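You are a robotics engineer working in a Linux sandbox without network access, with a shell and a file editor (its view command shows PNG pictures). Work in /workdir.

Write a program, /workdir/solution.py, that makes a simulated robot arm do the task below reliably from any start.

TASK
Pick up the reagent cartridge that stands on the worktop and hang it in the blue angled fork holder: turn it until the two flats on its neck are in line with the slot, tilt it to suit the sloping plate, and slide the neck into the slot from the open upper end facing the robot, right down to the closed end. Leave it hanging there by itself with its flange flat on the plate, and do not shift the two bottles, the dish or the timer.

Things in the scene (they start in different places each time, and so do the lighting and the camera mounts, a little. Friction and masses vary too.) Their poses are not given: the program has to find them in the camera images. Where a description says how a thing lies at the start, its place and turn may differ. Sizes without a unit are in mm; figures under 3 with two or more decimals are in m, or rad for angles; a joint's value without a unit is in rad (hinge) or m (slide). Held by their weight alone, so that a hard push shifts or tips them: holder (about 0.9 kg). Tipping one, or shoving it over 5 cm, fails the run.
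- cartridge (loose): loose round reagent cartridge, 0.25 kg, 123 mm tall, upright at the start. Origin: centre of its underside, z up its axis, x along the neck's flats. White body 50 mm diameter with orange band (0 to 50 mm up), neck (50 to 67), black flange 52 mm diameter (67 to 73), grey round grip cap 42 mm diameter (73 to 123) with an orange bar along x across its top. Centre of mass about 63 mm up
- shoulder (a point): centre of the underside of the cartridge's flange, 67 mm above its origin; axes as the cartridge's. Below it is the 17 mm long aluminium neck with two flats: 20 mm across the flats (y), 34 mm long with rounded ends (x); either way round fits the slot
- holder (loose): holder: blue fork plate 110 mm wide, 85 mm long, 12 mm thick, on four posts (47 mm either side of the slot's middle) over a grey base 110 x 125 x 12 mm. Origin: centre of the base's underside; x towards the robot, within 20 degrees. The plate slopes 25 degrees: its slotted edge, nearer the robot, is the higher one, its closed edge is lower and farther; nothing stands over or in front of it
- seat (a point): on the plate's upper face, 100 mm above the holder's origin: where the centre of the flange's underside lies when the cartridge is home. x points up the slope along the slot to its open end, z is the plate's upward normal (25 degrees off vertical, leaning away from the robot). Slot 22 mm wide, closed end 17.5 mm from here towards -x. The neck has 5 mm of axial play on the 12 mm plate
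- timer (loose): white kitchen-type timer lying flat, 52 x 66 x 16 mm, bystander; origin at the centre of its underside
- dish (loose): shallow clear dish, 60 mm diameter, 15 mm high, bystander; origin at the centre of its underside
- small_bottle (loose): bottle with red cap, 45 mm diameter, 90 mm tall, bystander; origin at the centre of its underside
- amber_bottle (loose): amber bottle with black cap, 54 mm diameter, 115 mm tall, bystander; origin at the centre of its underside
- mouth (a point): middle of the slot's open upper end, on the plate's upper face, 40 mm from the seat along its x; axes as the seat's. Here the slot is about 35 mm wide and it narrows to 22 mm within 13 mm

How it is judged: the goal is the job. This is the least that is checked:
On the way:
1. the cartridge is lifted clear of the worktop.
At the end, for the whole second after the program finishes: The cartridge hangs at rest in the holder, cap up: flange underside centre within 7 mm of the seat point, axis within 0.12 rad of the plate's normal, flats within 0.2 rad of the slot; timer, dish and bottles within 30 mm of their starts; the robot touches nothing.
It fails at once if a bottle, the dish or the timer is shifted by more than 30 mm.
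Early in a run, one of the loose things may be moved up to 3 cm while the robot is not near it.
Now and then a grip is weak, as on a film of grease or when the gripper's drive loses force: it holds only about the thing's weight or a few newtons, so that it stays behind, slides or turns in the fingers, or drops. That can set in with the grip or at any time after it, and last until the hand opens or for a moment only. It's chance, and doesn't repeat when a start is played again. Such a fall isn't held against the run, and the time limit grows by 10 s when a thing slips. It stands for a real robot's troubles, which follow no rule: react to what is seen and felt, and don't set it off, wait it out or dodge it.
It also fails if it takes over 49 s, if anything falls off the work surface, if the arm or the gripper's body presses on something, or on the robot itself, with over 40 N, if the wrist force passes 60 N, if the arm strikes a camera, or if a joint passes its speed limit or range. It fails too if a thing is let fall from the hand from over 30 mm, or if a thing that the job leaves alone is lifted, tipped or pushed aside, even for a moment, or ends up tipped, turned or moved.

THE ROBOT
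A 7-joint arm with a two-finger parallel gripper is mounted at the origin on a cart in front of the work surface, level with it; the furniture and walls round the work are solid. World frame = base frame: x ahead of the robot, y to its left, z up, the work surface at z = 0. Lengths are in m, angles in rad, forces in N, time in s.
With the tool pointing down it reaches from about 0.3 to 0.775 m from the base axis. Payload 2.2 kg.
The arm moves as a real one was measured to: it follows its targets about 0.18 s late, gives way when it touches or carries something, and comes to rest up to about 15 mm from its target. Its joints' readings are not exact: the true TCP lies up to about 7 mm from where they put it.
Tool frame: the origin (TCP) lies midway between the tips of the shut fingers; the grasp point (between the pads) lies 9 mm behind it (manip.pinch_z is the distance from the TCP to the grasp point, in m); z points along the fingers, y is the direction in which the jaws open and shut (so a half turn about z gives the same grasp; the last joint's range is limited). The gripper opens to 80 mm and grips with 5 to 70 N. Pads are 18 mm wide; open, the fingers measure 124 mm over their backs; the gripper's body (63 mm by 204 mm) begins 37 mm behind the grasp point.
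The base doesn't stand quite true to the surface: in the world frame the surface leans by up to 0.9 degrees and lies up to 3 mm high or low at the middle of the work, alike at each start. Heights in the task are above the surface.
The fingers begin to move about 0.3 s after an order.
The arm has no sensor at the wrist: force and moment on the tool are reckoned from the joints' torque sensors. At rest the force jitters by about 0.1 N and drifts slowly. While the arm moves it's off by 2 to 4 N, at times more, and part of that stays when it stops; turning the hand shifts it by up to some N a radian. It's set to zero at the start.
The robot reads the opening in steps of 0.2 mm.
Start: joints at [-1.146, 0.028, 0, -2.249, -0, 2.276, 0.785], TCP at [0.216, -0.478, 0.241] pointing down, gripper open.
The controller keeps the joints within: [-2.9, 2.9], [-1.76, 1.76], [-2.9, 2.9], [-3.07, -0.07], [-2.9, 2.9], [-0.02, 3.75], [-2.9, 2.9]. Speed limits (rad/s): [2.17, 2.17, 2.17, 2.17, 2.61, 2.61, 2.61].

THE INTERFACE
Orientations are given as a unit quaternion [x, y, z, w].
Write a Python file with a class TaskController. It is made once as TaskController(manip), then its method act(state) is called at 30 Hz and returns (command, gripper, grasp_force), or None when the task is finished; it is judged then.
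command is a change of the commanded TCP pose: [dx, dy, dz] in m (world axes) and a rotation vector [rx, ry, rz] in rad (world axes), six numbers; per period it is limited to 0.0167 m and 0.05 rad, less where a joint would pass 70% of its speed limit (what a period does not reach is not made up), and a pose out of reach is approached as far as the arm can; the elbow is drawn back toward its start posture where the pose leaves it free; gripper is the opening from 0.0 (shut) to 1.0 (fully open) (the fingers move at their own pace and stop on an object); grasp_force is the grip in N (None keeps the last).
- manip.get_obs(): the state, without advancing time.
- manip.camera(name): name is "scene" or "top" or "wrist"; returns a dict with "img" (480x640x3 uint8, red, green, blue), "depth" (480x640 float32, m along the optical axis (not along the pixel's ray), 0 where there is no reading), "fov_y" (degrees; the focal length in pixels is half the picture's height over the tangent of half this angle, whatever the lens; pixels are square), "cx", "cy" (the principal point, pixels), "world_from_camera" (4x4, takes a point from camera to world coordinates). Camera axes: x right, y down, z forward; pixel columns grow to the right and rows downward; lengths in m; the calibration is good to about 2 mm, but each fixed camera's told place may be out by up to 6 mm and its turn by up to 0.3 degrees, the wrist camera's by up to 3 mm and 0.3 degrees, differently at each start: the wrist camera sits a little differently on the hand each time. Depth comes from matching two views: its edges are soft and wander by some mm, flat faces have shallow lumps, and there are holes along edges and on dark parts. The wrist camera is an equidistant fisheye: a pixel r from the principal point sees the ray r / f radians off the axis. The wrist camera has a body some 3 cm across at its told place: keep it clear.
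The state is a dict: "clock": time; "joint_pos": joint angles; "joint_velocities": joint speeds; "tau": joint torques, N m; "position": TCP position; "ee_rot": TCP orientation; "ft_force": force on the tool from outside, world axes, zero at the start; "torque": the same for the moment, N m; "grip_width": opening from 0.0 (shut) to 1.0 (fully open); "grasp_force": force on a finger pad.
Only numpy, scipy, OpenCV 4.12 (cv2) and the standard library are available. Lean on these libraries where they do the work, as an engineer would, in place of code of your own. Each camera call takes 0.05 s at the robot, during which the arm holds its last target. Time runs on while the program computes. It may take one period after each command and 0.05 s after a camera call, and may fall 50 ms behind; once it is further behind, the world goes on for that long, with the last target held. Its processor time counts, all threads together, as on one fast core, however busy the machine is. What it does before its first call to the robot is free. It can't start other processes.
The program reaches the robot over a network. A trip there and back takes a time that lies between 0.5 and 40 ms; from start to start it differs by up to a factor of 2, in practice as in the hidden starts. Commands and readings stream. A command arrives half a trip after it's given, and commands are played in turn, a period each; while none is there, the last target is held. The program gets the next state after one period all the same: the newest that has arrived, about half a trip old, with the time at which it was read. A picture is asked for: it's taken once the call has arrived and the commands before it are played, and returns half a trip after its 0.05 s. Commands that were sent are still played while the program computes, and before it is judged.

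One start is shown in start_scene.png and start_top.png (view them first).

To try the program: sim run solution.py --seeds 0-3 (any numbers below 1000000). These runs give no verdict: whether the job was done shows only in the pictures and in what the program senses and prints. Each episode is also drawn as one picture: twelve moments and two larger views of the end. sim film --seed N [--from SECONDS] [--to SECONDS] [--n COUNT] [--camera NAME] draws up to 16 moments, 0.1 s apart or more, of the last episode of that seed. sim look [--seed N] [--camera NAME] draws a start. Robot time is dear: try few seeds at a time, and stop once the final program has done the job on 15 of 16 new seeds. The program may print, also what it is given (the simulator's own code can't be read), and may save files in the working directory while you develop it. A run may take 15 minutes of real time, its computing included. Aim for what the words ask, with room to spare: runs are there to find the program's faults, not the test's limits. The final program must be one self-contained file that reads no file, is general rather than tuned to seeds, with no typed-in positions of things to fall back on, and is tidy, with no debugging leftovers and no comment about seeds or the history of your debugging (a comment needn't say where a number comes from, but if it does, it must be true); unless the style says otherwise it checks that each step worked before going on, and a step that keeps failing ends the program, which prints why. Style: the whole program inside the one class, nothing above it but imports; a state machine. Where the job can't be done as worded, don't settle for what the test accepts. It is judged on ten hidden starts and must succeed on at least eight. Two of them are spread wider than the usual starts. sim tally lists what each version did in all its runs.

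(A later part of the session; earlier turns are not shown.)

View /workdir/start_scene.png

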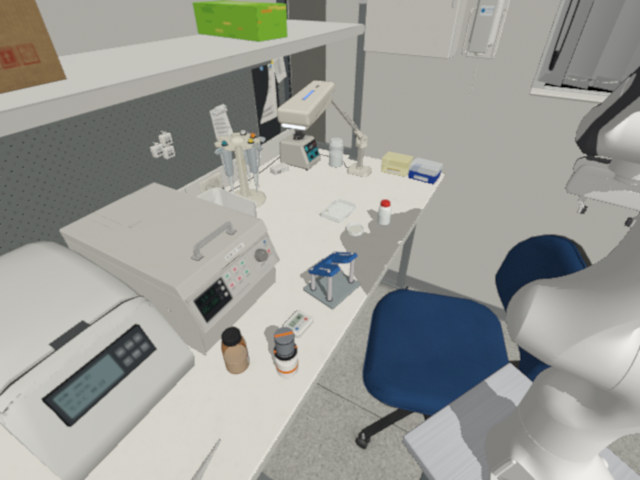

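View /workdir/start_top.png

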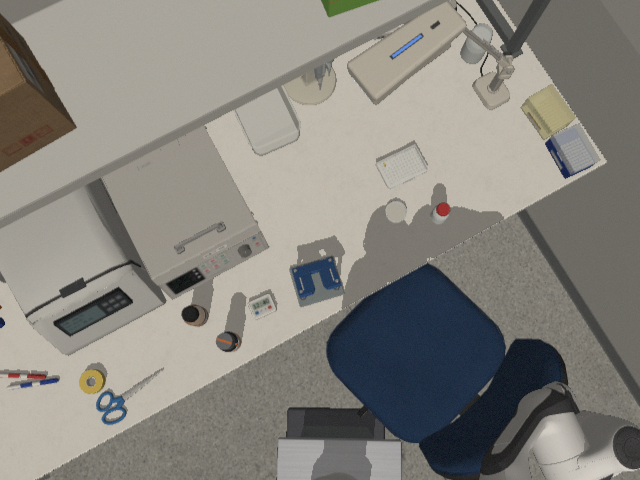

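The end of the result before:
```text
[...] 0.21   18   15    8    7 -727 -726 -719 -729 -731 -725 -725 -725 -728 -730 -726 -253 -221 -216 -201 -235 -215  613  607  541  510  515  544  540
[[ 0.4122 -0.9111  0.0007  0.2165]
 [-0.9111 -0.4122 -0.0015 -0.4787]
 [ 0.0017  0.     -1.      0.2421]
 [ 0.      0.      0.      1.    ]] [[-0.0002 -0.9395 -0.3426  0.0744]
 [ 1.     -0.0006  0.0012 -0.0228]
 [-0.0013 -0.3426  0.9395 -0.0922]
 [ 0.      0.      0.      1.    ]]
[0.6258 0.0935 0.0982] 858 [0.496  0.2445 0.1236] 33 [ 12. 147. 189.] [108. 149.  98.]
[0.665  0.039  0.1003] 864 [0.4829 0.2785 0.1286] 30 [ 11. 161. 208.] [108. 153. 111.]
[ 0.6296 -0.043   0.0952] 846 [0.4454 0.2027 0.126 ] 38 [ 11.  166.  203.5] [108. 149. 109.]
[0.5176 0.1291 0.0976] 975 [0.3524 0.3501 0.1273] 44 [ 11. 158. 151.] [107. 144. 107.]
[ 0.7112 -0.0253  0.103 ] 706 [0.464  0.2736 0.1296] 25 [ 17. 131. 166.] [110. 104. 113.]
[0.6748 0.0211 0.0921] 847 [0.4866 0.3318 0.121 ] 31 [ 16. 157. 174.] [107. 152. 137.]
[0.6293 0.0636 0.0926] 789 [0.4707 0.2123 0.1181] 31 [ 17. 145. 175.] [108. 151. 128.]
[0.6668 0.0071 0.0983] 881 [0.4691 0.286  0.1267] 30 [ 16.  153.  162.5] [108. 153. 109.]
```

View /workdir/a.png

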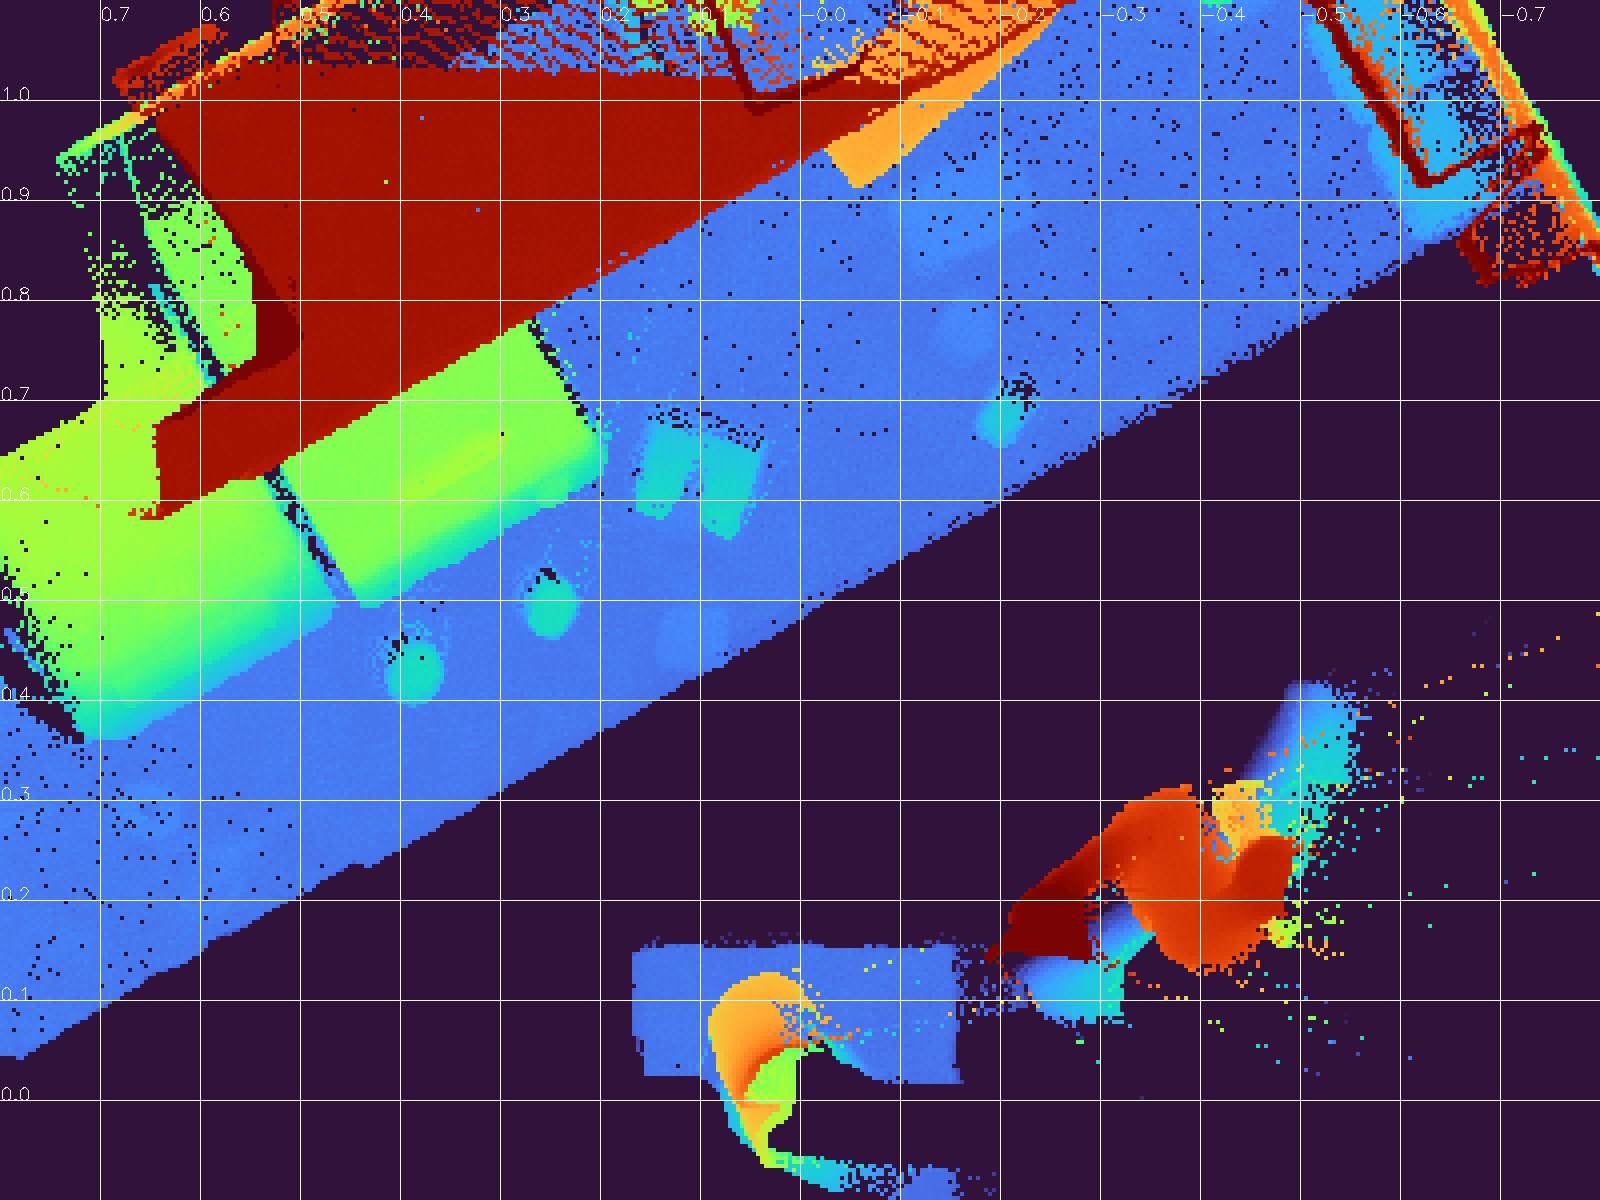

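```bash
cd /workdir; cat > ex.py <<'E'
import numpy as np, pickle, time, cv2
from scipy.spatial.transform import Rotation as R
def cloud(c):
    f=240/np.tan(np.radians(c['fov_y'])/2);v,u=np.mgrid[:480,:640]
    p=np.dstack([(u-c['cx'])/f,(v-c['cy'])/f,np.ones(u.shape)])*c['depth'][...,None]
    T=c['world_from_camera'];return p@T[:3,:3].T+T[:3,3]
def down(yaw,b=0): return R.from_euler('z',yaw)*R.from_euler('x',np.pi)*R.from_euler('y',b)
class TaskController:
    def __init__(s, manip):
        s.m=manip; s.g=s.run(); s.log=[]; s.pics={}; s.grip=1.
    def act(s, st):
        s.st=st
        try: c=next(s.g)
        except StopIteration:
            pickle.dump((s.log,s.pics),open('data/e%d.pkl'%int(time.time()*1000),'wb')); return None
        s.log.append((st,s.p.copy(),s.r.as_quat(),c))
        return c,s.grip,60
    def move(s,p,r,T,k=0.):
        p0,r0=s.p.copy(),s.r; w=(r*r0.inv()).as_rotvec(); n=int(T*30)
        for i in range(n):
            u=(i+1)/n;u=u*u*(3-2*u); pn=p0+(p-p0)*u; rn=R.from_rotvec(w*u)*r0
            c=np.r_[pn-s.p,(rn*s.r.inv()).as_rotvec()]; s.p,s.r=pn,rn; yield c
    def wait(s,T,k=0):
        for i in range(int(T*30)):
            yield k*np.r_[s.p-s.st['position'],(s.r*R.from_quat(s.st['ee_rot']).inv()).as_rotvec()]
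    def snap(s,n):
        s.pics[n]={k:s.m.camera(k) for k in('wrist','scene','top')}; s.pics[n]['st']=s.st
        print(n,s.st['clock'],s.st['position']-s.p,s.st['grip_width'],s.st['grasp_force'],s.st['ft_force'])
    def run(s):
        s.p=s.st['position'].copy(); s.r=R.from_quat(s.st['ee_rot'])
        c=s.m.camera('top');P=cloud(c);h=cv2.cvtColor(c['img'],cv2.COLOR_RGB2HSV)
        roi=np.zeros((480,640),bool);roi[180:400,150:480]=1
        b=P[roi&(h[...,0]>100)&(h[...,0]<125)&(h[...,1]>90)&(P[...,2]>.07)&(P[...,2]<.14)]
        o=P[roi&(h[...,0]>5)&(h[...,0]<22)&(h[...,1]>100)&(P[...,2]>.11)&(P[...,2]<.14)&(h[...,2]>90)]
        C=np.median(o,0);H=b.mean(0);v=np.linalg.svd(o[:,:2]-C[:2])[2][0];v*=np.sign(v[0]);cy=np.arctan2(v[1],v[0])
        g=np.linalg.lstsq(np.c_[b[:,:2],np.ones(len(b))],b[:,2],rcond=None)[0];hy=np.arctan2(-g[1],-g[0]);print(C,H,cy,hy)
        yield from s.move(np.r_[H[:2]-[.06,0],.24],down(hy),2.5)
        yield from s.wait(.6);s.snap('h0')
        yield from s.move(np.r_[C[:2],.2],down(cy),1.5)
        yield from s.wait(.6);yield from s.wait(1,.1);s.snap('c0')
        B=np.radians(-20)
        rg=down(cy,B); print(rg.as_matrix())
        G=np.r_[C[:2],.1]+rg.apply([0,0,.0088])
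        yield from s.move(G-rg.apply([0,0,.06]),rg,1)
        yield from s.wait(.3);yield from s.wait(1,.1);s.snap('c1')
        yield from s.move(G,rg,1)
        yield from s.wait(.3);yield from s.wait(1,.1);s.snap('c2')
        s.grip=0;yield from s.wait(1.2);s.snap('c3')
        yield from s.move(G+[0,0,.07],rg,1)
        yield from s.wait(.6);s.snap('c4')
        rp=down(hy,B+np.radians(25))
        yield from s.move(np.r_[H[:2]-.075*np.array([np.cos(hy),np.sin(hy)]),.165],rp,2.5)
        yield from s.wait(.3);yield from s.wait(1.5,.1);s.snap('p0')
        for d in ([0,0,.002],[0,.002,0],[-.002,0,0],[0,0,-.002]):
            yield from s.move(s.p+d,rp,.1); yield from s.wait(1,.1)
        s.snap('p1')
E
sim run ex.py --seeds 7; ls pics data
```

```text
seed 7: ran (25.35 s)
  peaks (forces smoothed over 0.04 s; joint_speed as a share of its limit): {'wrist_N': 2.61, 'joint_speed': 0.27}
  printed:
    [0.47022722 0.28744448 0.12663027] [0.6664139  0.00881585 0.0993179 ] 1.0044383742162097 -0.2950188602771232
    h0 3.1583 [-4.15356617e-03  6.80511731e-05 -2.12405514e-04] 1.0002484472049689 0.0 [-1.76500381  2.01210452 -0.6720754 ]
    c0 6.475 [-0.00067779 -0.00070062  0.00098672] 1.0002484472049689 0.0 [-4.94564067 -0.21469548  2.16708574]
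    [[ 5.04203571e-01  8.43860753e-01 -1.83515092e-01]
     [ 7.92969722e-01 -5.36562233e-01 -2.88617376e-01]
     [-3.42020143e-01  1.38777878e-16 -9.39692621e-01]]
    c1 8.9833 [ 0.00331199  0.00145046 -0.00289773] 1.0002484472049689 0.0 [-4.55090395  1.40117894 -0.48972047]
    c2 11.4917 [-0.00175595 -0.00049156  0.00166174] 1.0002484472049689 0.0 [-1.08454402 -1.1897058  -0.48745161]
    c3 12.9 [-0.00191361 -0.00180962  0.00199817] 0.512248447204969 59.85271755605936 [-2.11423735 -0.88479264 -0.75309851]
    c4 14.7167 [-0.00211421 -0.00155207 -0.00105071] 0.512248447204969 59.8569306358695 [-5.71577243 -1.03320615 -2.19718193]
    p0 19.225 [ 0.00244604  0.00050841 -0.00144556] 0.512248447204969 59.861284866929054 [-1.2030273   0.28777286 -3.28555642]
    p1 23.8333 [-1.85090363e-03 -5.61717826e-05  1.34185981e-03] 0.512248447204969 59.861494079232216 [-1.01670776  1.91306661 -2.64637812]
seed 7 drawn, picture: /workdir/pics/film_9_7.png
1 run
data:
c1799216339342.pkl
c1799216339475.pkl
c1799216339536.pkl
c1799216339703.pkl
c1799216352520.pkl
c1799216352625.pkl
c1799216352783.pkl
c1799216352809.pkl
e1799216600268.pkl

pics:
film_9_7.png
```

```bash
cd /workdir; cat > v3.py <<'E'
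import numpy as np,cv2,pickle,glob
from scipy.spatial.transform import Rotation as R
np.set_printoptions(precision=1,suppress=True,linewidth=160)
log,pics=pickle.load(open(sorted(glob.glob('data/e*.pkl'))[-1],'rb'))
o=[]
for n in('h0','c0','c1','c3','c4','p0'):
    c=pics[n]['wrist'];z=cv2.applyColorMap(np.clip((c['depth']-.03)/.25*255,0,255).astype('u1'),cv2.COLORMAP_TURBO);z[c['depth']==0]=0
    o.append(np.hstack([c['img'][...,::-1],z]))
cv2.imwrite('a.png',np.vstack(o[:3]));cv2.imwrite('b.png',np.vstack(o[3:]))
cum=np.cumsum([l[3] for l in log],0)
for i in range(0,len(log),5):
    st,p,q,c=log[i]
    print('%.2f'%st['clock'],1000*p,1000*(st['position']-p),1000*(log[0][0]['position']+cum[i,:3]-p),1000*(R.from_quat(st['ee_rot'])*R.from_quat(q).inv()).as_rotvec(),st['ft_force'],'%.1f'%(st['grip_width']*80))
E
python3 v3.py
```

View /workdir/a.png

View /workdir/b.png

View /workdir/pics/film_9_7.png

```text
0.00 [ 216.7 -478.4  242.1] [-0.2 -0.3  0. ] [0. 0. 0.] [-0.  -0.  -0.4] [0. 0. 0.] 80.0
0.23 [ 223.6 -469.8  242. ] [-7.1 -8.9  0. ] [0. 0. 0.] [ -0.   -0.  -15.4] [-0.2  0.3  0.2] 80.0
0.39 [ 239.2 -450.3  242. ] [-18.7 -26.5   0.1] [0. 0. 0.] [  0.1  -0.1 -41.1] [-0.9 -0.5  0.1] 80.0
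0.56 [ 262.2 -421.6  241.8] [-26.9 -44.1  -1.8] [0. 0. 0.] [  5.    2.1 -56.8] [-0.3 -1.1 -0.7] 80.0
0.72 [ 291.1 -385.4  241.7] [-32.4 -56.   -3.1] [0. 0. 0.] [ 11.1   6.9 -68.4] [-2.1  0.   0.8] 80.0
0.89 [ 324.6 -343.5  241.5] [-36.7 -63.4  -2.3] [0. 0. 0.] [ 12.2  13.2 -78.3] [-1.1 -0.7 -0.1] 80.0
1.06 [ 361.3 -297.7  241.3] [-40.5 -67.6  -1.1] [0. 0. 0.] [  8.8  20.  -84.9] [ 0.3  0.8 -0.1] 80.0
1.23 [ 399.8 -249.5  241.1] [-42.8 -68.9  -0.4] [0. 0. 0.] [  5.2  21.  -89.8] [ 0.8 -0.3  0.3] 80.0
1.39 [ 438.7 -200.9  240.9] [-44.6 -67.9  -0.1] [0. 0. 0.] [  0.8  19.7 -91.6] [ 0.1 -0.6 -2.4] 80.0
1.56 [ 476.6 -153.5  240.7] [-50.  -63.3   0.2] [0. 0. 0.] [ -8.   16.  -90.6] [-1.2  0.9 -0.9] 80.0
1.73 [ 512.2 -109.   240.5] [-54.6 -56.3   2.7] [0. 0. 0.] [-12.4   6.2 -88.6] [-2.6 -0.5  0.5] 80.0
1.89 [544.  -69.2 240.3] [-52.8 -49.    5.1] [0. 0. 0.] [ -5.3  -8.4 -84.1] [-1.   1.4  0.3] 80.0
2.06 [570.7 -35.8 240.2] [-47.1 -41.8   4.8] [0. 0. 0.] [ -2.5 -17.5 -71.3] [-2.8  1.7 -0.1] 80.0
2.23 [590.9 -10.6 240.1] [-39.3 -32.5   3.6] [0. 0. 0.] [  1.  -17.5 -53.9] [-3.3 -0.8 -0.4] 80.0
2.39 [603.2   4.8 240. ] [-28.8 -19.9   2.6] [0. 0. 0.] [  5.4 -15.2 -32.2] [-1.9  0.9  1.3] 80.0
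2.56 [606.4   8.8 240. ] [-15.9  -4.3   1.7] [0. 0. 0.] [ 10.1 -12.5  -6.7] [-3.7  2.6 -0.3] 80.0
2.73 [606.4   8.8 240. ] [-7.6  3.1  0.5] [0. 0. 0.] [12.9 -9.6  5.3] [0.3 2.3 1.5] 80.0
2.89 [606.4   8.8 240. ] [-5.1  1.8 -0.1] [0. 0. 0.] [ 9.8 -8.1  3.5] [-1.   2.3  1.5] 80.0
3.06 [606.4   8.8 240. ] [-4.4  0.3 -0.1] [0. 0. 0.] [ 4.8 -8.1  1.7] [-1.8  1.7  0.2] 80.0
3.44 [604.7  12.4 239.5] [-2.1 -3.5 -0.1] [ 0. -0.  0.] [ -3.1  -7.9 -14.1] [-1.3  2.  -0.3] 80.0
3.61 [595.   32.1 236.7] [  7.5 -21.8   2.6] [ 0. -0.  0.] [  -4.    -7.8 -103.5] [-2.6  0.6 -0.5] 80.0
3.77 [578.9  65.1 231.9] [ 22.8 -40.8   6.7] [0. 0. 0.] [  -3.8   -6.8 -206.4] [-1.  -1.9 -1. ] 80.0
3.94 [558.5 106.9 225.9] [ 34.8 -52.7   6.3] [ 0. -0.  0.] [  -5.3    7.1 -276.3] [-1.4 -0.4  1. ] 80.0
4.11 [536.1 152.8 219.3] [ 40.7 -56.1   5.3] [0. 0. 0.] [  -6.2   14.6 -313.7] [ 0.1 -1.9  0.2] 80.0
4.28 [513.9 198.2 212.8] [ 40.5 -53.5   5.8] [ 0. -0.  0.] [  -6.9   15.  -320.8] [-2.9  0.6  0.1] 80.0
4.44 [494.1 238.6 207. ] [ 35.5 -46.4   5.9] [ 0. -0.  0.] [  -6.2   14.4 -299.1] [-2.5  1.7  0.3] 80.0
4.61 [479.1 269.3 202.6] [ 27.1 -34.5   4.7] [ 0. -0.  0.] [  -3.2   15.3 -249. ] [-3.3  2.4  1.1] 80.0
4.78 [471.  285.8 200.2] [ 15.8 -18.    3.4] [ 0. -0.  0.] [  -0.4   15.8 -169.5] [-5.3 -0.5  1.5] 80.0
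4.94 [470.2 287.4 200. ] [4.3 0.6 2.3] [ 0. -0.  0.] [  0.9  14.7 -76.2] [-4.8 -1.   0.4] 80.0
5.11 [470.2 287.4 200. ] [0.8 6.4 1.9] [ 0. -0.  0.] [  0.   13.4 -39.2] [-5.   0.3  2. ] 80.0
5.28 [470.2 287.4 200. ] [2.5 3.9 1. ] [ 0. -0.  0.] [ -3.2  11.5 -30.9] [-6.4 -0.4  1.1] 80.0
5.44 [470.2 287.4 200. ] [3.6 2.2 0.3] [ 0. -0.  0.] [ -6.6   9.5 -27.8] [-5.   0.4  0.3] 80.0
5.61 [470.2 287.4 200. ] [ 3.8  2.2 -0.4] [-1.9 -1.1  0.1] [ -9.6   7.5 -24.5] [-6.5  0.9 -0.8] 80.0
5.78 [470.2 287.4 200. ] [ 4.3  2.5 -1. ] [-3.9 -2.3  0.4] [-10.3   3.3 -13.7] [-4.6  1.1  1.3] 80.0
5.94 [470.2 287.4 200. ] [ 4.2  1.8 -2.5] [-6.1 -3.4  1.4] [-10.2  -0.6  -1.8] [-5.6  0.5  0.7] 80.0
6.11 [470.2 287.4 200. ] [ 2.7  0.7 -2.6] [-7.8 -3.9  2.7] [-6.6 -1.3  3.9] [-4.8  0.1  1. ] 80.0
6.28 [470.2 287.4 200. ] [ 0.9 -0.2 -1. ] [-8.5 -4.   3.6] [-2.8 -1.5  4.9] [-4.8  0.6  1.1] 80.0
6.44 [470.2 287.4 200. ] [-0.5 -0.7  0.8] [-8.5 -3.7  3.5] [-0.6 -2.   3.6] [-5.4  0.1  2. ] 80.0
6.82 [470.9 288.5 196.2] [-2.  -1.9  5. ] [-8.5 -3.7  3.5] [ 21.6 -15.7   1.4] [-3.3  0.2  2.6] 80.0
6.98 [472.7 291.3 186.5] [-4.3 -4.7 14.2] [-8.5 -3.7  3.5] [ 73.2 -49.    2.5] [-3.5 -0.6  2.6] 80.0
7.15 [474.9 294.8 174.1] [-13.6  -9.6  21.7] [-8.5 -3.7  3.5] [120.  -65.1  11.2] [-5.6  0.3  1.8] 80.0
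7.32 [477.2 298.4 161.6] [-19.7 -12.8  24.8] [-8.5 -3.7  3.5] [136.8 -65.6  22.7] [-4.8  1.2  1. ] 80.0
7.48 [478.9 301.1 152. ] [-20.5 -12.1  22.1] [-8.5 -3.7  3.5] [127.1 -52.4  24.7] [-6.2  0.1  1. ] 80.0
7.65 [479.6 302.2 148.1] [-18.6  -9.2  13.4] [-8.5 -3.7  3.5] [ 92.4 -24.9  23.3] [-2.8  0.6  0.7] 80.0
7.82 [479.6 302.2 148.1] [-15.4  -5.7   4.6] [-8.5 -3.7  3.5] [59.9 -1.3 21.2] [-3.5  1.7  0.5] 80.0
7.98 [479.6 302.2 148.1] [-12.8  -4.4   2.3] [-7.2 -3.3  3.3] [50.6  3.2 20. ] [-4.7  0.2  0.7] 80.0
8.15 [479.6 302.2 148.1] [-11.1  -4.7   3.7] [-1.4 -1.   1.8] [44.9  1.2 18.5] [-5.8 -0.8 -1.1] 80.0
8.32 [479.6 302.2 148.1] [-8.1 -3.8  5. ] [ 3.4  1.2 -0.6] [30.7  1.6 10.8] [-6.5 -2.2  0.8] 80.0
8.48 [479.6 302.2 148.1] [-3.7 -1.5  3.3] [ 6.1  2.4 -2.7] [13.1  1.8  3.6] [-4.4 -1.6  0.4] 80.0
8.65 [479.6 302.2 148.1] [ 0.   0.7 -0.3] [ 6.8  2.5 -3.3] [ 0.2  2.4 -1.1] [-5.8 -0.9  0.1] 80.0
8.82 [479.6 302.2 148.1] [ 2.3  1.7 -2.8] [ 6.   1.8 -2.3] [-6.4  1.9 -2.7] [-4.9  0.8 -1. ] 80.0
8.98 [479.6 302.2 147.9] [ 3.3  1.5 -2.7] [ 4.8  1.1 -1.1] [-9.5 -0.6 -2.8] [-4.6  1.4 -0.5] 80.0
9.36 [478.5 300.4 142.2] [4.8 2.8 3. ] [ 4.8  1.1 -1.1] [-12.9  -3.   -2.3] [-5.4  1.5 -1.2] 80.0
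9.53 [476.3 296.9 130.9] [ 7.4  5.5 14. ] [ 4.8  1.1 -1.1] [-15.4  -3.8  -3. ] [-6.7  1.5  1. ] 80.0
9.69 [473.6 292.7 117.1] [ 9.8  7.7 22.4] [ 4.8  1.1 -1.1] [-21.7   0.3  -4.4] [-5.4 -0.4  2.5] 80.0
9.86 [471.  288.6 103.9] [11.4  8.7 22.4] [ 4.8  1.1 -1.1] [-24.1   3.   -5. ] [-3.7  0.5  2.1] 80.0
10.03 [469.1 285.7  94.5] [11.   7.5 16.2] [ 4.8  1.1 -1.1] [-25.2   5.3  -5.2] [-3.6  1.2  1.1] 80.0
10.19 [468.6 284.9  91.7] [9.4 4.8 7. ] [ 4.8  1.1 -1.1] [-25.9   6.4  -5.2] [-6.  0. -2.] 80.0
10.36 [468.6 284.9  91.7] [8.4 3.  1.6] [ 4.8  1.1 -1.1] [-27.    5.9  -4.9] [-4.  -0.5  0. ] 80.0
10.53 [468.6 284.9  91.7] [8.5 2.9 1.4] [ 3.1  0.6 -1.4] [-28.1   3.9  -4.1] [-4.6  1.3  0.1] 80.0
10.69 [468.6 284.9  91.7] [8.6 3.2 0.9] [-1.1 -1.  -2. ] [-27.5   1.   -2.8] [-4.   1.1  1.3] 80.0
10.86 [468.6 284.9  91.7] [ 7.4  2.9 -2.6] [-5.2 -2.5 -1.5] [-22.3  -3.1  -1. ] [-5.   0.6  0.8] 80.0
11.03 [468.6 284.9  91.7] [ 4.8  1.3 -5.6] [-8.1 -3.5  0.9] [-17.6  -6.1   0.5] [-2.6  3.5 -0.6] 80.0
11.19 [468.6 284.9  91.7] [ 2.1  0.4 -4. ] [-9.7 -3.9  3.4] [-11.5  -8.9  -1.1] [-2.8  1.   0.4] 80.0
11.36 [468.6 284.9  91.7] [-0.6 -0.3 -0.4] [-9.9 -3.9  4.3] [-6.4 -8.3 -6.6] [-2.1 -1.3 -0.7] 80.0
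11.73 [468.6 284.9  91.7] [-2.3 -0.7  2.1] [-9.6 -3.7  4.1] [ -1.   -6.2 -11.5] [-1.5 -2.4 -0.7] 80.0
11.90 [468.6 284.9  91.7] [-2.4 -0.9  2. ] [-9.6 -3.7  4.1] [ -1.   -5.6 -11.5] [-1.9 -1.4 -0.9] 80.0
12.07 [468.6 284.9  91.7] [-2.3 -1.   2. ] [-9.6 -3.7  4.1] [ -0.5  -5.2 -11.8] [-1.8 -2.2 -1.1] 77.8
12.23 [468.6 284.9  91.7] [-2.2 -1.3  2. ] [-9.6 -3.7  4.1] [ -0.1  -4.7 -12.2] [-1.  -2.1 -1.3] 62.8
12.40 [468.6 284.9  91.7] [-1.9 -1.6  2. ] [-9.6 -3.7  4.1] [  0.   -4.8 -12.5] [-1.9 -2.1 -0.9] 46.3
12.57 [468.6 284.9  91.7] [-1.9 -1.8  2. ] [-9.6 -3.7  4.1] [  0.1  -4.5 -12.6] [-2.5 -1.3 -0.5] 41.0
12.73 [468.6 284.9  91.7] [-1.9 -1.8  2. ] [-9.6 -3.7  4.1] [ -0.1  -4.6 -12.5] [-2.4 -1.  -0.7] 41.0
12.90 [468.6 284.9  92. ] [-1.9 -1.8  1.8] [-9.6 -3.7  4.1] [ -0.2  -4.6 -12.5] [-2.1 -0.9 -0.8] 41.0
13.28 [468.6 284.9  99. ] [-1.9 -1.8 -5.3] [-9.6 -3.7  4.1] [ -0.2  -4.7 -12.4] [-2.1 -0.9 -0.7] 41.0
13.45 [468.6 284.9 113.1] [ -1.8  -1.4 -18.6] [-9.6 -3.7  4.1] [  1.   -5.3 -12.2] [-3.  -0.5 -1.6] 41.0
13.62 [468.6 284.9 130.2] [ -0.4  -0.3 -28.2] [-9.6 -3.7  4.1] [  5.6 -11.5 -11.3] [-4.2  1.1 -2.7] 41.0
13.78 [468.6 284.9 146.6] [ -0.   -0.3 -28.1] [-9.6 -3.7  4.1] [  6.5 -14.  -11.5] [-5.3  1.1 -1.7] 41.0
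13.95 [468.6 284.9 158.3] [ -0.5  -0.6 -20.7] [-9.6 -3.7  4.1] [  7.2 -15.8 -11.8] [-4.8 -0.4 -3.6] 41.0
14.12 [468.6 284.9 161.7] [-1.4 -1.1 -8.8] [-9.6 -3.7  4.1] [  7.9 -17.  -11.8] [-5.5 -0.4 -2.7] 41.0
14.28 [468.6 284.9 161.7] [-1.9 -1.3 -1.6] [-9.6 -3.7  4.1] [  8.5 -17.6 -11.7] [-6.5 -0.2 -0.3] 41.0
14.45 [468.6 284.9 161.7] [-2.1 -1.4 -1.1] [-9.6 -3.7  4.1] [  8.1 -17.  -11.5] [-5.5 -0.9 -2. ] 41.0
14.62 [468.6 284.9 161.7] [-2.1 -1.5 -1.1] [-9.6 -3.7  4.1] [  7.9 -16.8 -11.5] [-5.8 -1.  -2.1] 41.0
14.99 [469.2 283.7 161.7] [-2.7 -0.3 -1.1] [-9.6 -3.7  4.1] [  7.1 -14.7  -5.5] [-5.7 -1.4 -2.2] 41.0
15.16 [472.6 276.8 161.8] [-5.8  6.  -1.2] [-9.6 -3.7  4.1] [ 2.7 -2.8 27.2] [-5.1 -0.6 -2.3] 41.0
15.32 [478.7 264.6 162. ] [-9.5 13.9 -1.3] [-9.6 -3.7  4.1] [-4.9 18.5 74.8] [-5.7  0.6 -0.3] 41.0
15.49 [486.9 248.  162.2] [-12.1  20.4  -1.7] [-9.6 -3.7  4.1] [-11.9  41.1 124.6] [-4.   1.5 -1.6] 41.0
15.66 [496.9 227.8 162.5] [-13.4  25.2  -2. ] [-9.6 -3.7  4.1] [-15.8  52.2 158.4] [-4.3 -0.7 -0.4] 41.0
15.82 [508.2 205.  162.8] [-14.2  27.8  -2.1] [-9.6 -3.7  4.1] [-18.7  58.3 181.4] [-5.1  1.6 -2.3] 41.0
15.99 [520.3 180.5 163.1] [-15.   29.2  -2. ] [-9.6 -3.7  4.1] [-21.1  61.6 196.9] [-3.4  1.3 -1.4] 41.0
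16.16 [532.9 155.2 163.4] [-15.7  29.5  -2. ] [-9.6 -3.7  4.1] [-23.2  62.5 205.8] [-4.4  3.  -1.3] 41.0
16.32 [545.4 130.  163.7] [-16.3  28.8  -2.1] [-9.6 -3.7  4.1] [-24.8  61.4 208.3] [-3.   1.4 -1.3] 41.0
16.49 [557.4 105.8 164. ] [-16.5  27.1  -2.2] [-9.6 -3.7  4.1] [-25.9  58.3 204.2] [-4.3  2.9 -2.9] 41.0
16.66 [568.5  83.4 164.3] [-16.2  24.4  -2.3] [-9.6 -3.7  4.1] [-26.2  53.4 193.5] [-2.6  2.5 -1.3] 41.0
16.82 [578.2  63.9 164.6] [-15.5  20.7  -2.2] [-9.6 -3.7  4.1] [-25.6  46.6 176.4] [-2.1  2.  -1.7] 41.0
16.99 [586.   48.1 164.8] [-14.6  16.1  -1.2] [-9.6 -3.7  4.1] [-23.4  37.7 152.9] [-1.8  0.8 -2.4] 41.0
17.16 [591.6  36.9 164.9] [-13.3  10.5   0.2] [-9.6 -3.7  4.1] [-19.7  26.8 123. ] [-3.1  0.5 -0.4] 41.0
17.32 [594.4  31.2 165. ] [-11.2   3.6   1.5] [-9.6 -3.7  4.1] [-15.3  14.2  86.4] [-4.8  0.5 -2.1] 41.0
17.49 [594.7  30.6 165. ] [-8.6 -4.1  2.4] [-9.6 -3.7  4.1] [-12.1   2.   49.1] [-1.3  1.1 -3.2] 41.0
17.66 [594.7  30.6 165. ] [-7.8 -6.5  2.6] [-9.6 -3.7  4.1] [-9.9 -1.6 34. ] [-1.7  2.7 -1.3] 41.0
17.82 [594.7  30.6 165. ] [-7.8 -5.1  2.2] [-6.4 -1.5  3.1] [-6.4 -2.  29.7] [-2.2  2.7 -3.1] 41.0
17.99 [594.7  30.6 165. ] [-7.9 -3.2  1.9] [-2.5  0.5  2.1] [-2.  -2.1 20.7] [-3.   1.2 -0.7] 41.0
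18.16 [594.7  30.6 165. ] [-8.  -0.9  1.3] [1.5 1.4 1.3] [ 2.4 -2.   8.8] [-3.5  0.5 -1.2] 41.0
18.32 [594.7  30.6 165. ] [-7.9  0.7 -0. ] [5.5 1.3 1.1] [ 5.7 -1.4 -0.5] [-2.5  0.8 -0.9] 41.0
18.49 [594.7  30.6 165. ] [-5.1  1.2 -0.6] [8.7 0.8 1.3] [ 7.7 -3.  -5.7] [-3.1  1.8 -2.2] 41.0
18.66 [594.7  30.6 165. ] [-1.1  1.2 -0.8] [10.   0.2  1.7] [ 8.9 -6.3 -7.4] [-3.5  0.4 -1.8] 41.0
18.82 [594.7  30.6 165. ] [ 1.9  1.2 -1. ] [ 9.6 -0.3  2.1] [10.2 -8.7 -7.9] [-1.9  1.5 -1.7] 41.0
18.99 [594.7  30.6 165. ] [ 3.1  1.1 -1.1] [ 8.2 -0.9  2.7] [ 8.8 -9.4 -5. ] [-2.9  0.3 -3. ] 41.0
19.16 [594.7  30.6 165. ] [ 2.7  0.7 -1.3] [ 6.7 -1.3  3.3] [ 4.5 -6.4 -1.2] [-2.  -0.5 -3.7] 41.0
19.53 [594.7  30.6 167. ] [ 1.8 -0.1 -3.8] [ 6.3 -1.4  3.8] [-0.7 -0.5  1.1] [-1.   1.7 -3.4] 41.0
19.70 [594.7  30.6 167. ] [ 2.1  0.  -3.2] [ 5.3 -1.4  5.5] [-1.   0.1  1.2] [-1.9  2.1 -3.1] 41.0
19.87 [594.7  30.6 167. ] [ 2.5  0.2 -2.7] [ 4.1 -1.4  7. ] [-1.2  1.   0.9] [-1.5  2.2 -3.6] 41.0
20.03 [594.7  30.6 167. ] [ 2.5  0.2 -2.7] [ 2.9 -1.5  8.3] [-1.1  1.6  0.3] [-1.8  2.  -3.4] 41.0
20.20 [594.7  30.6 167. ] [ 2.5  0.2 -2.4] [ 1.7 -1.6  9.6] [-0.9  1.6 -0. ] [-1.8  2.3 -2.8] 41.0
20.37 [594.7  30.6 167. ] [ 2.3  0.3 -1.1] [ 0.5 -1.7 10.4] [-0.3  1.8 -0.2] [-1.6  1.9 -4.1] 41.0
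20.53 [594.7  31.1 167. ] [2.2 0.1 0.2] [-0.4 -1.9 10.6] [ 0.3  1.8 -0.1] [-1.9  2.  -2. ] 41.0
20.70 [594.7  32.6 167. ] [ 2.1 -1.1  0.9] [-1.1 -1.5 10.4] [ 0.5  1.7 -0.1] [-2.5  1.2 -1.8] 41.0
20.87 [594.7  32.6 167. ] [2.1 0.1 1.1] [-2.1 -1.4  9.9] [-0.   1.1 -0.1] [-2.   1.5 -1.1] 41.0
21.03 [594.7  32.6 167. ] [2.2 0.5 1.3] [-3.2 -1.6  9.2] [-0.6  0.8 -0.3] [-2.3  1.8 -1.5] 41.0
21.20 [594.7  32.6 167. ] [2.2 0.3 1.3] [-4.3 -1.8  8.6] [-0.7  0.8 -0.6] [-2.5  1.  -0.6] 41.0
21.37 [594.7  32.6 167. ] [2.2 0.  1.2] [-5.4 -1.9  8. ] [-0.4  1.  -0.6] [-2.5  1.1 -1. ] 41.0
21.53 [594.7  32.6 167. ] [ 1.9 -0.   0.9] [-6.4 -1.9  7.4] [-0.3  1.7 -0.5] [-2.3  1.5 -1.3] 41.0
21.70 [592.7  32.6 167. ] [ 3.  -0.2  0. ] [-6.8 -1.9  7.3] [-0.4  3.7 -0.4] [-2.1  2.1 -1.9] 41.0
21.87 [592.7  32.6 167. ] [ 1.5 -0.2 -0.7] [-7.9 -1.7  7.5] [-0.6  6.1 -0.4] [-0.5  1.8 -2.1] 41.0
22.03 [592.7  32.6 167. ] [-0.5 -0.2 -0.5] [-8.  -1.7  7.8] [-0.6  7.6 -0.4] [-0.4  1.7 -2.3] 41.0
22.20 [592.7  32.6 167. ] [-1.6 -0.1  0.3] [-7.4 -1.6  7.8] [-0.4  7.4 -0.3] [-1.6  2.2 -3.2] 41.0
22.37 [592.7  32.6 167. ] [-1.7 -0.   0.9] [-6.5 -1.6  7.5] [-0.2  4.9 -0.2] [-1.2  1.3 -2.3] 41.0
22.53 [592.7  32.6 167. ] [-1.3 -0.1  0.8] [-5.8 -1.6  7.1] [ 0.   1.8 -0.1] [-1.5  1.8 -2.4] 41.0
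22.70 [592.7  32.6 167. ] [-1.  -0.1  0.8] [-5.2 -1.5  6.6] [ 0.2 -0.3  0. ] [-0.3  2.9 -2.5] 41.0
22.87 [592.7  32.6 165. ] [-0.8 -0.   2.9] [-5.1 -1.5  6.1] [ 0.3 -1.2  0.1] [-0.3  2.4 -2.2] 41.0
23.03 [592.7  32.6 165. ] [-1.2 -0.1  2.2] [-4.6 -1.5  4.8] [ 0.4 -1.6  0. ] [-0.9  2.  -1.5] 41.0
23.20 [592.7  32.6 165. ] [-1.7 -0.1  1.5] [-3.8 -1.5  3.9] [ 0.4 -1.3  0.1] [-1.1  2.2 -1.6] 41.0
23.37 [592.7  32.6 165. ] [-1.8 -0.1  1.4] [-2.9 -1.4  3.2] [ 0.4 -1.1  0.1] [-1.2  1.9 -2.1] 41.0
23.53 [592.7  32.6 165. ] [-1.8 -0.   1.4] [-2.  -1.4  2.5] [ 0.4 -1.1  0.1] [-1.4  2.1 -2.6] 41.0
23.70 [592.7  32.6 165. ] [-1.8 -0.   1.4] [-1.  -1.4  1.8] [ 0.4 -1.1  0.1] [-1.1  2.  -2.6] 41.0
```

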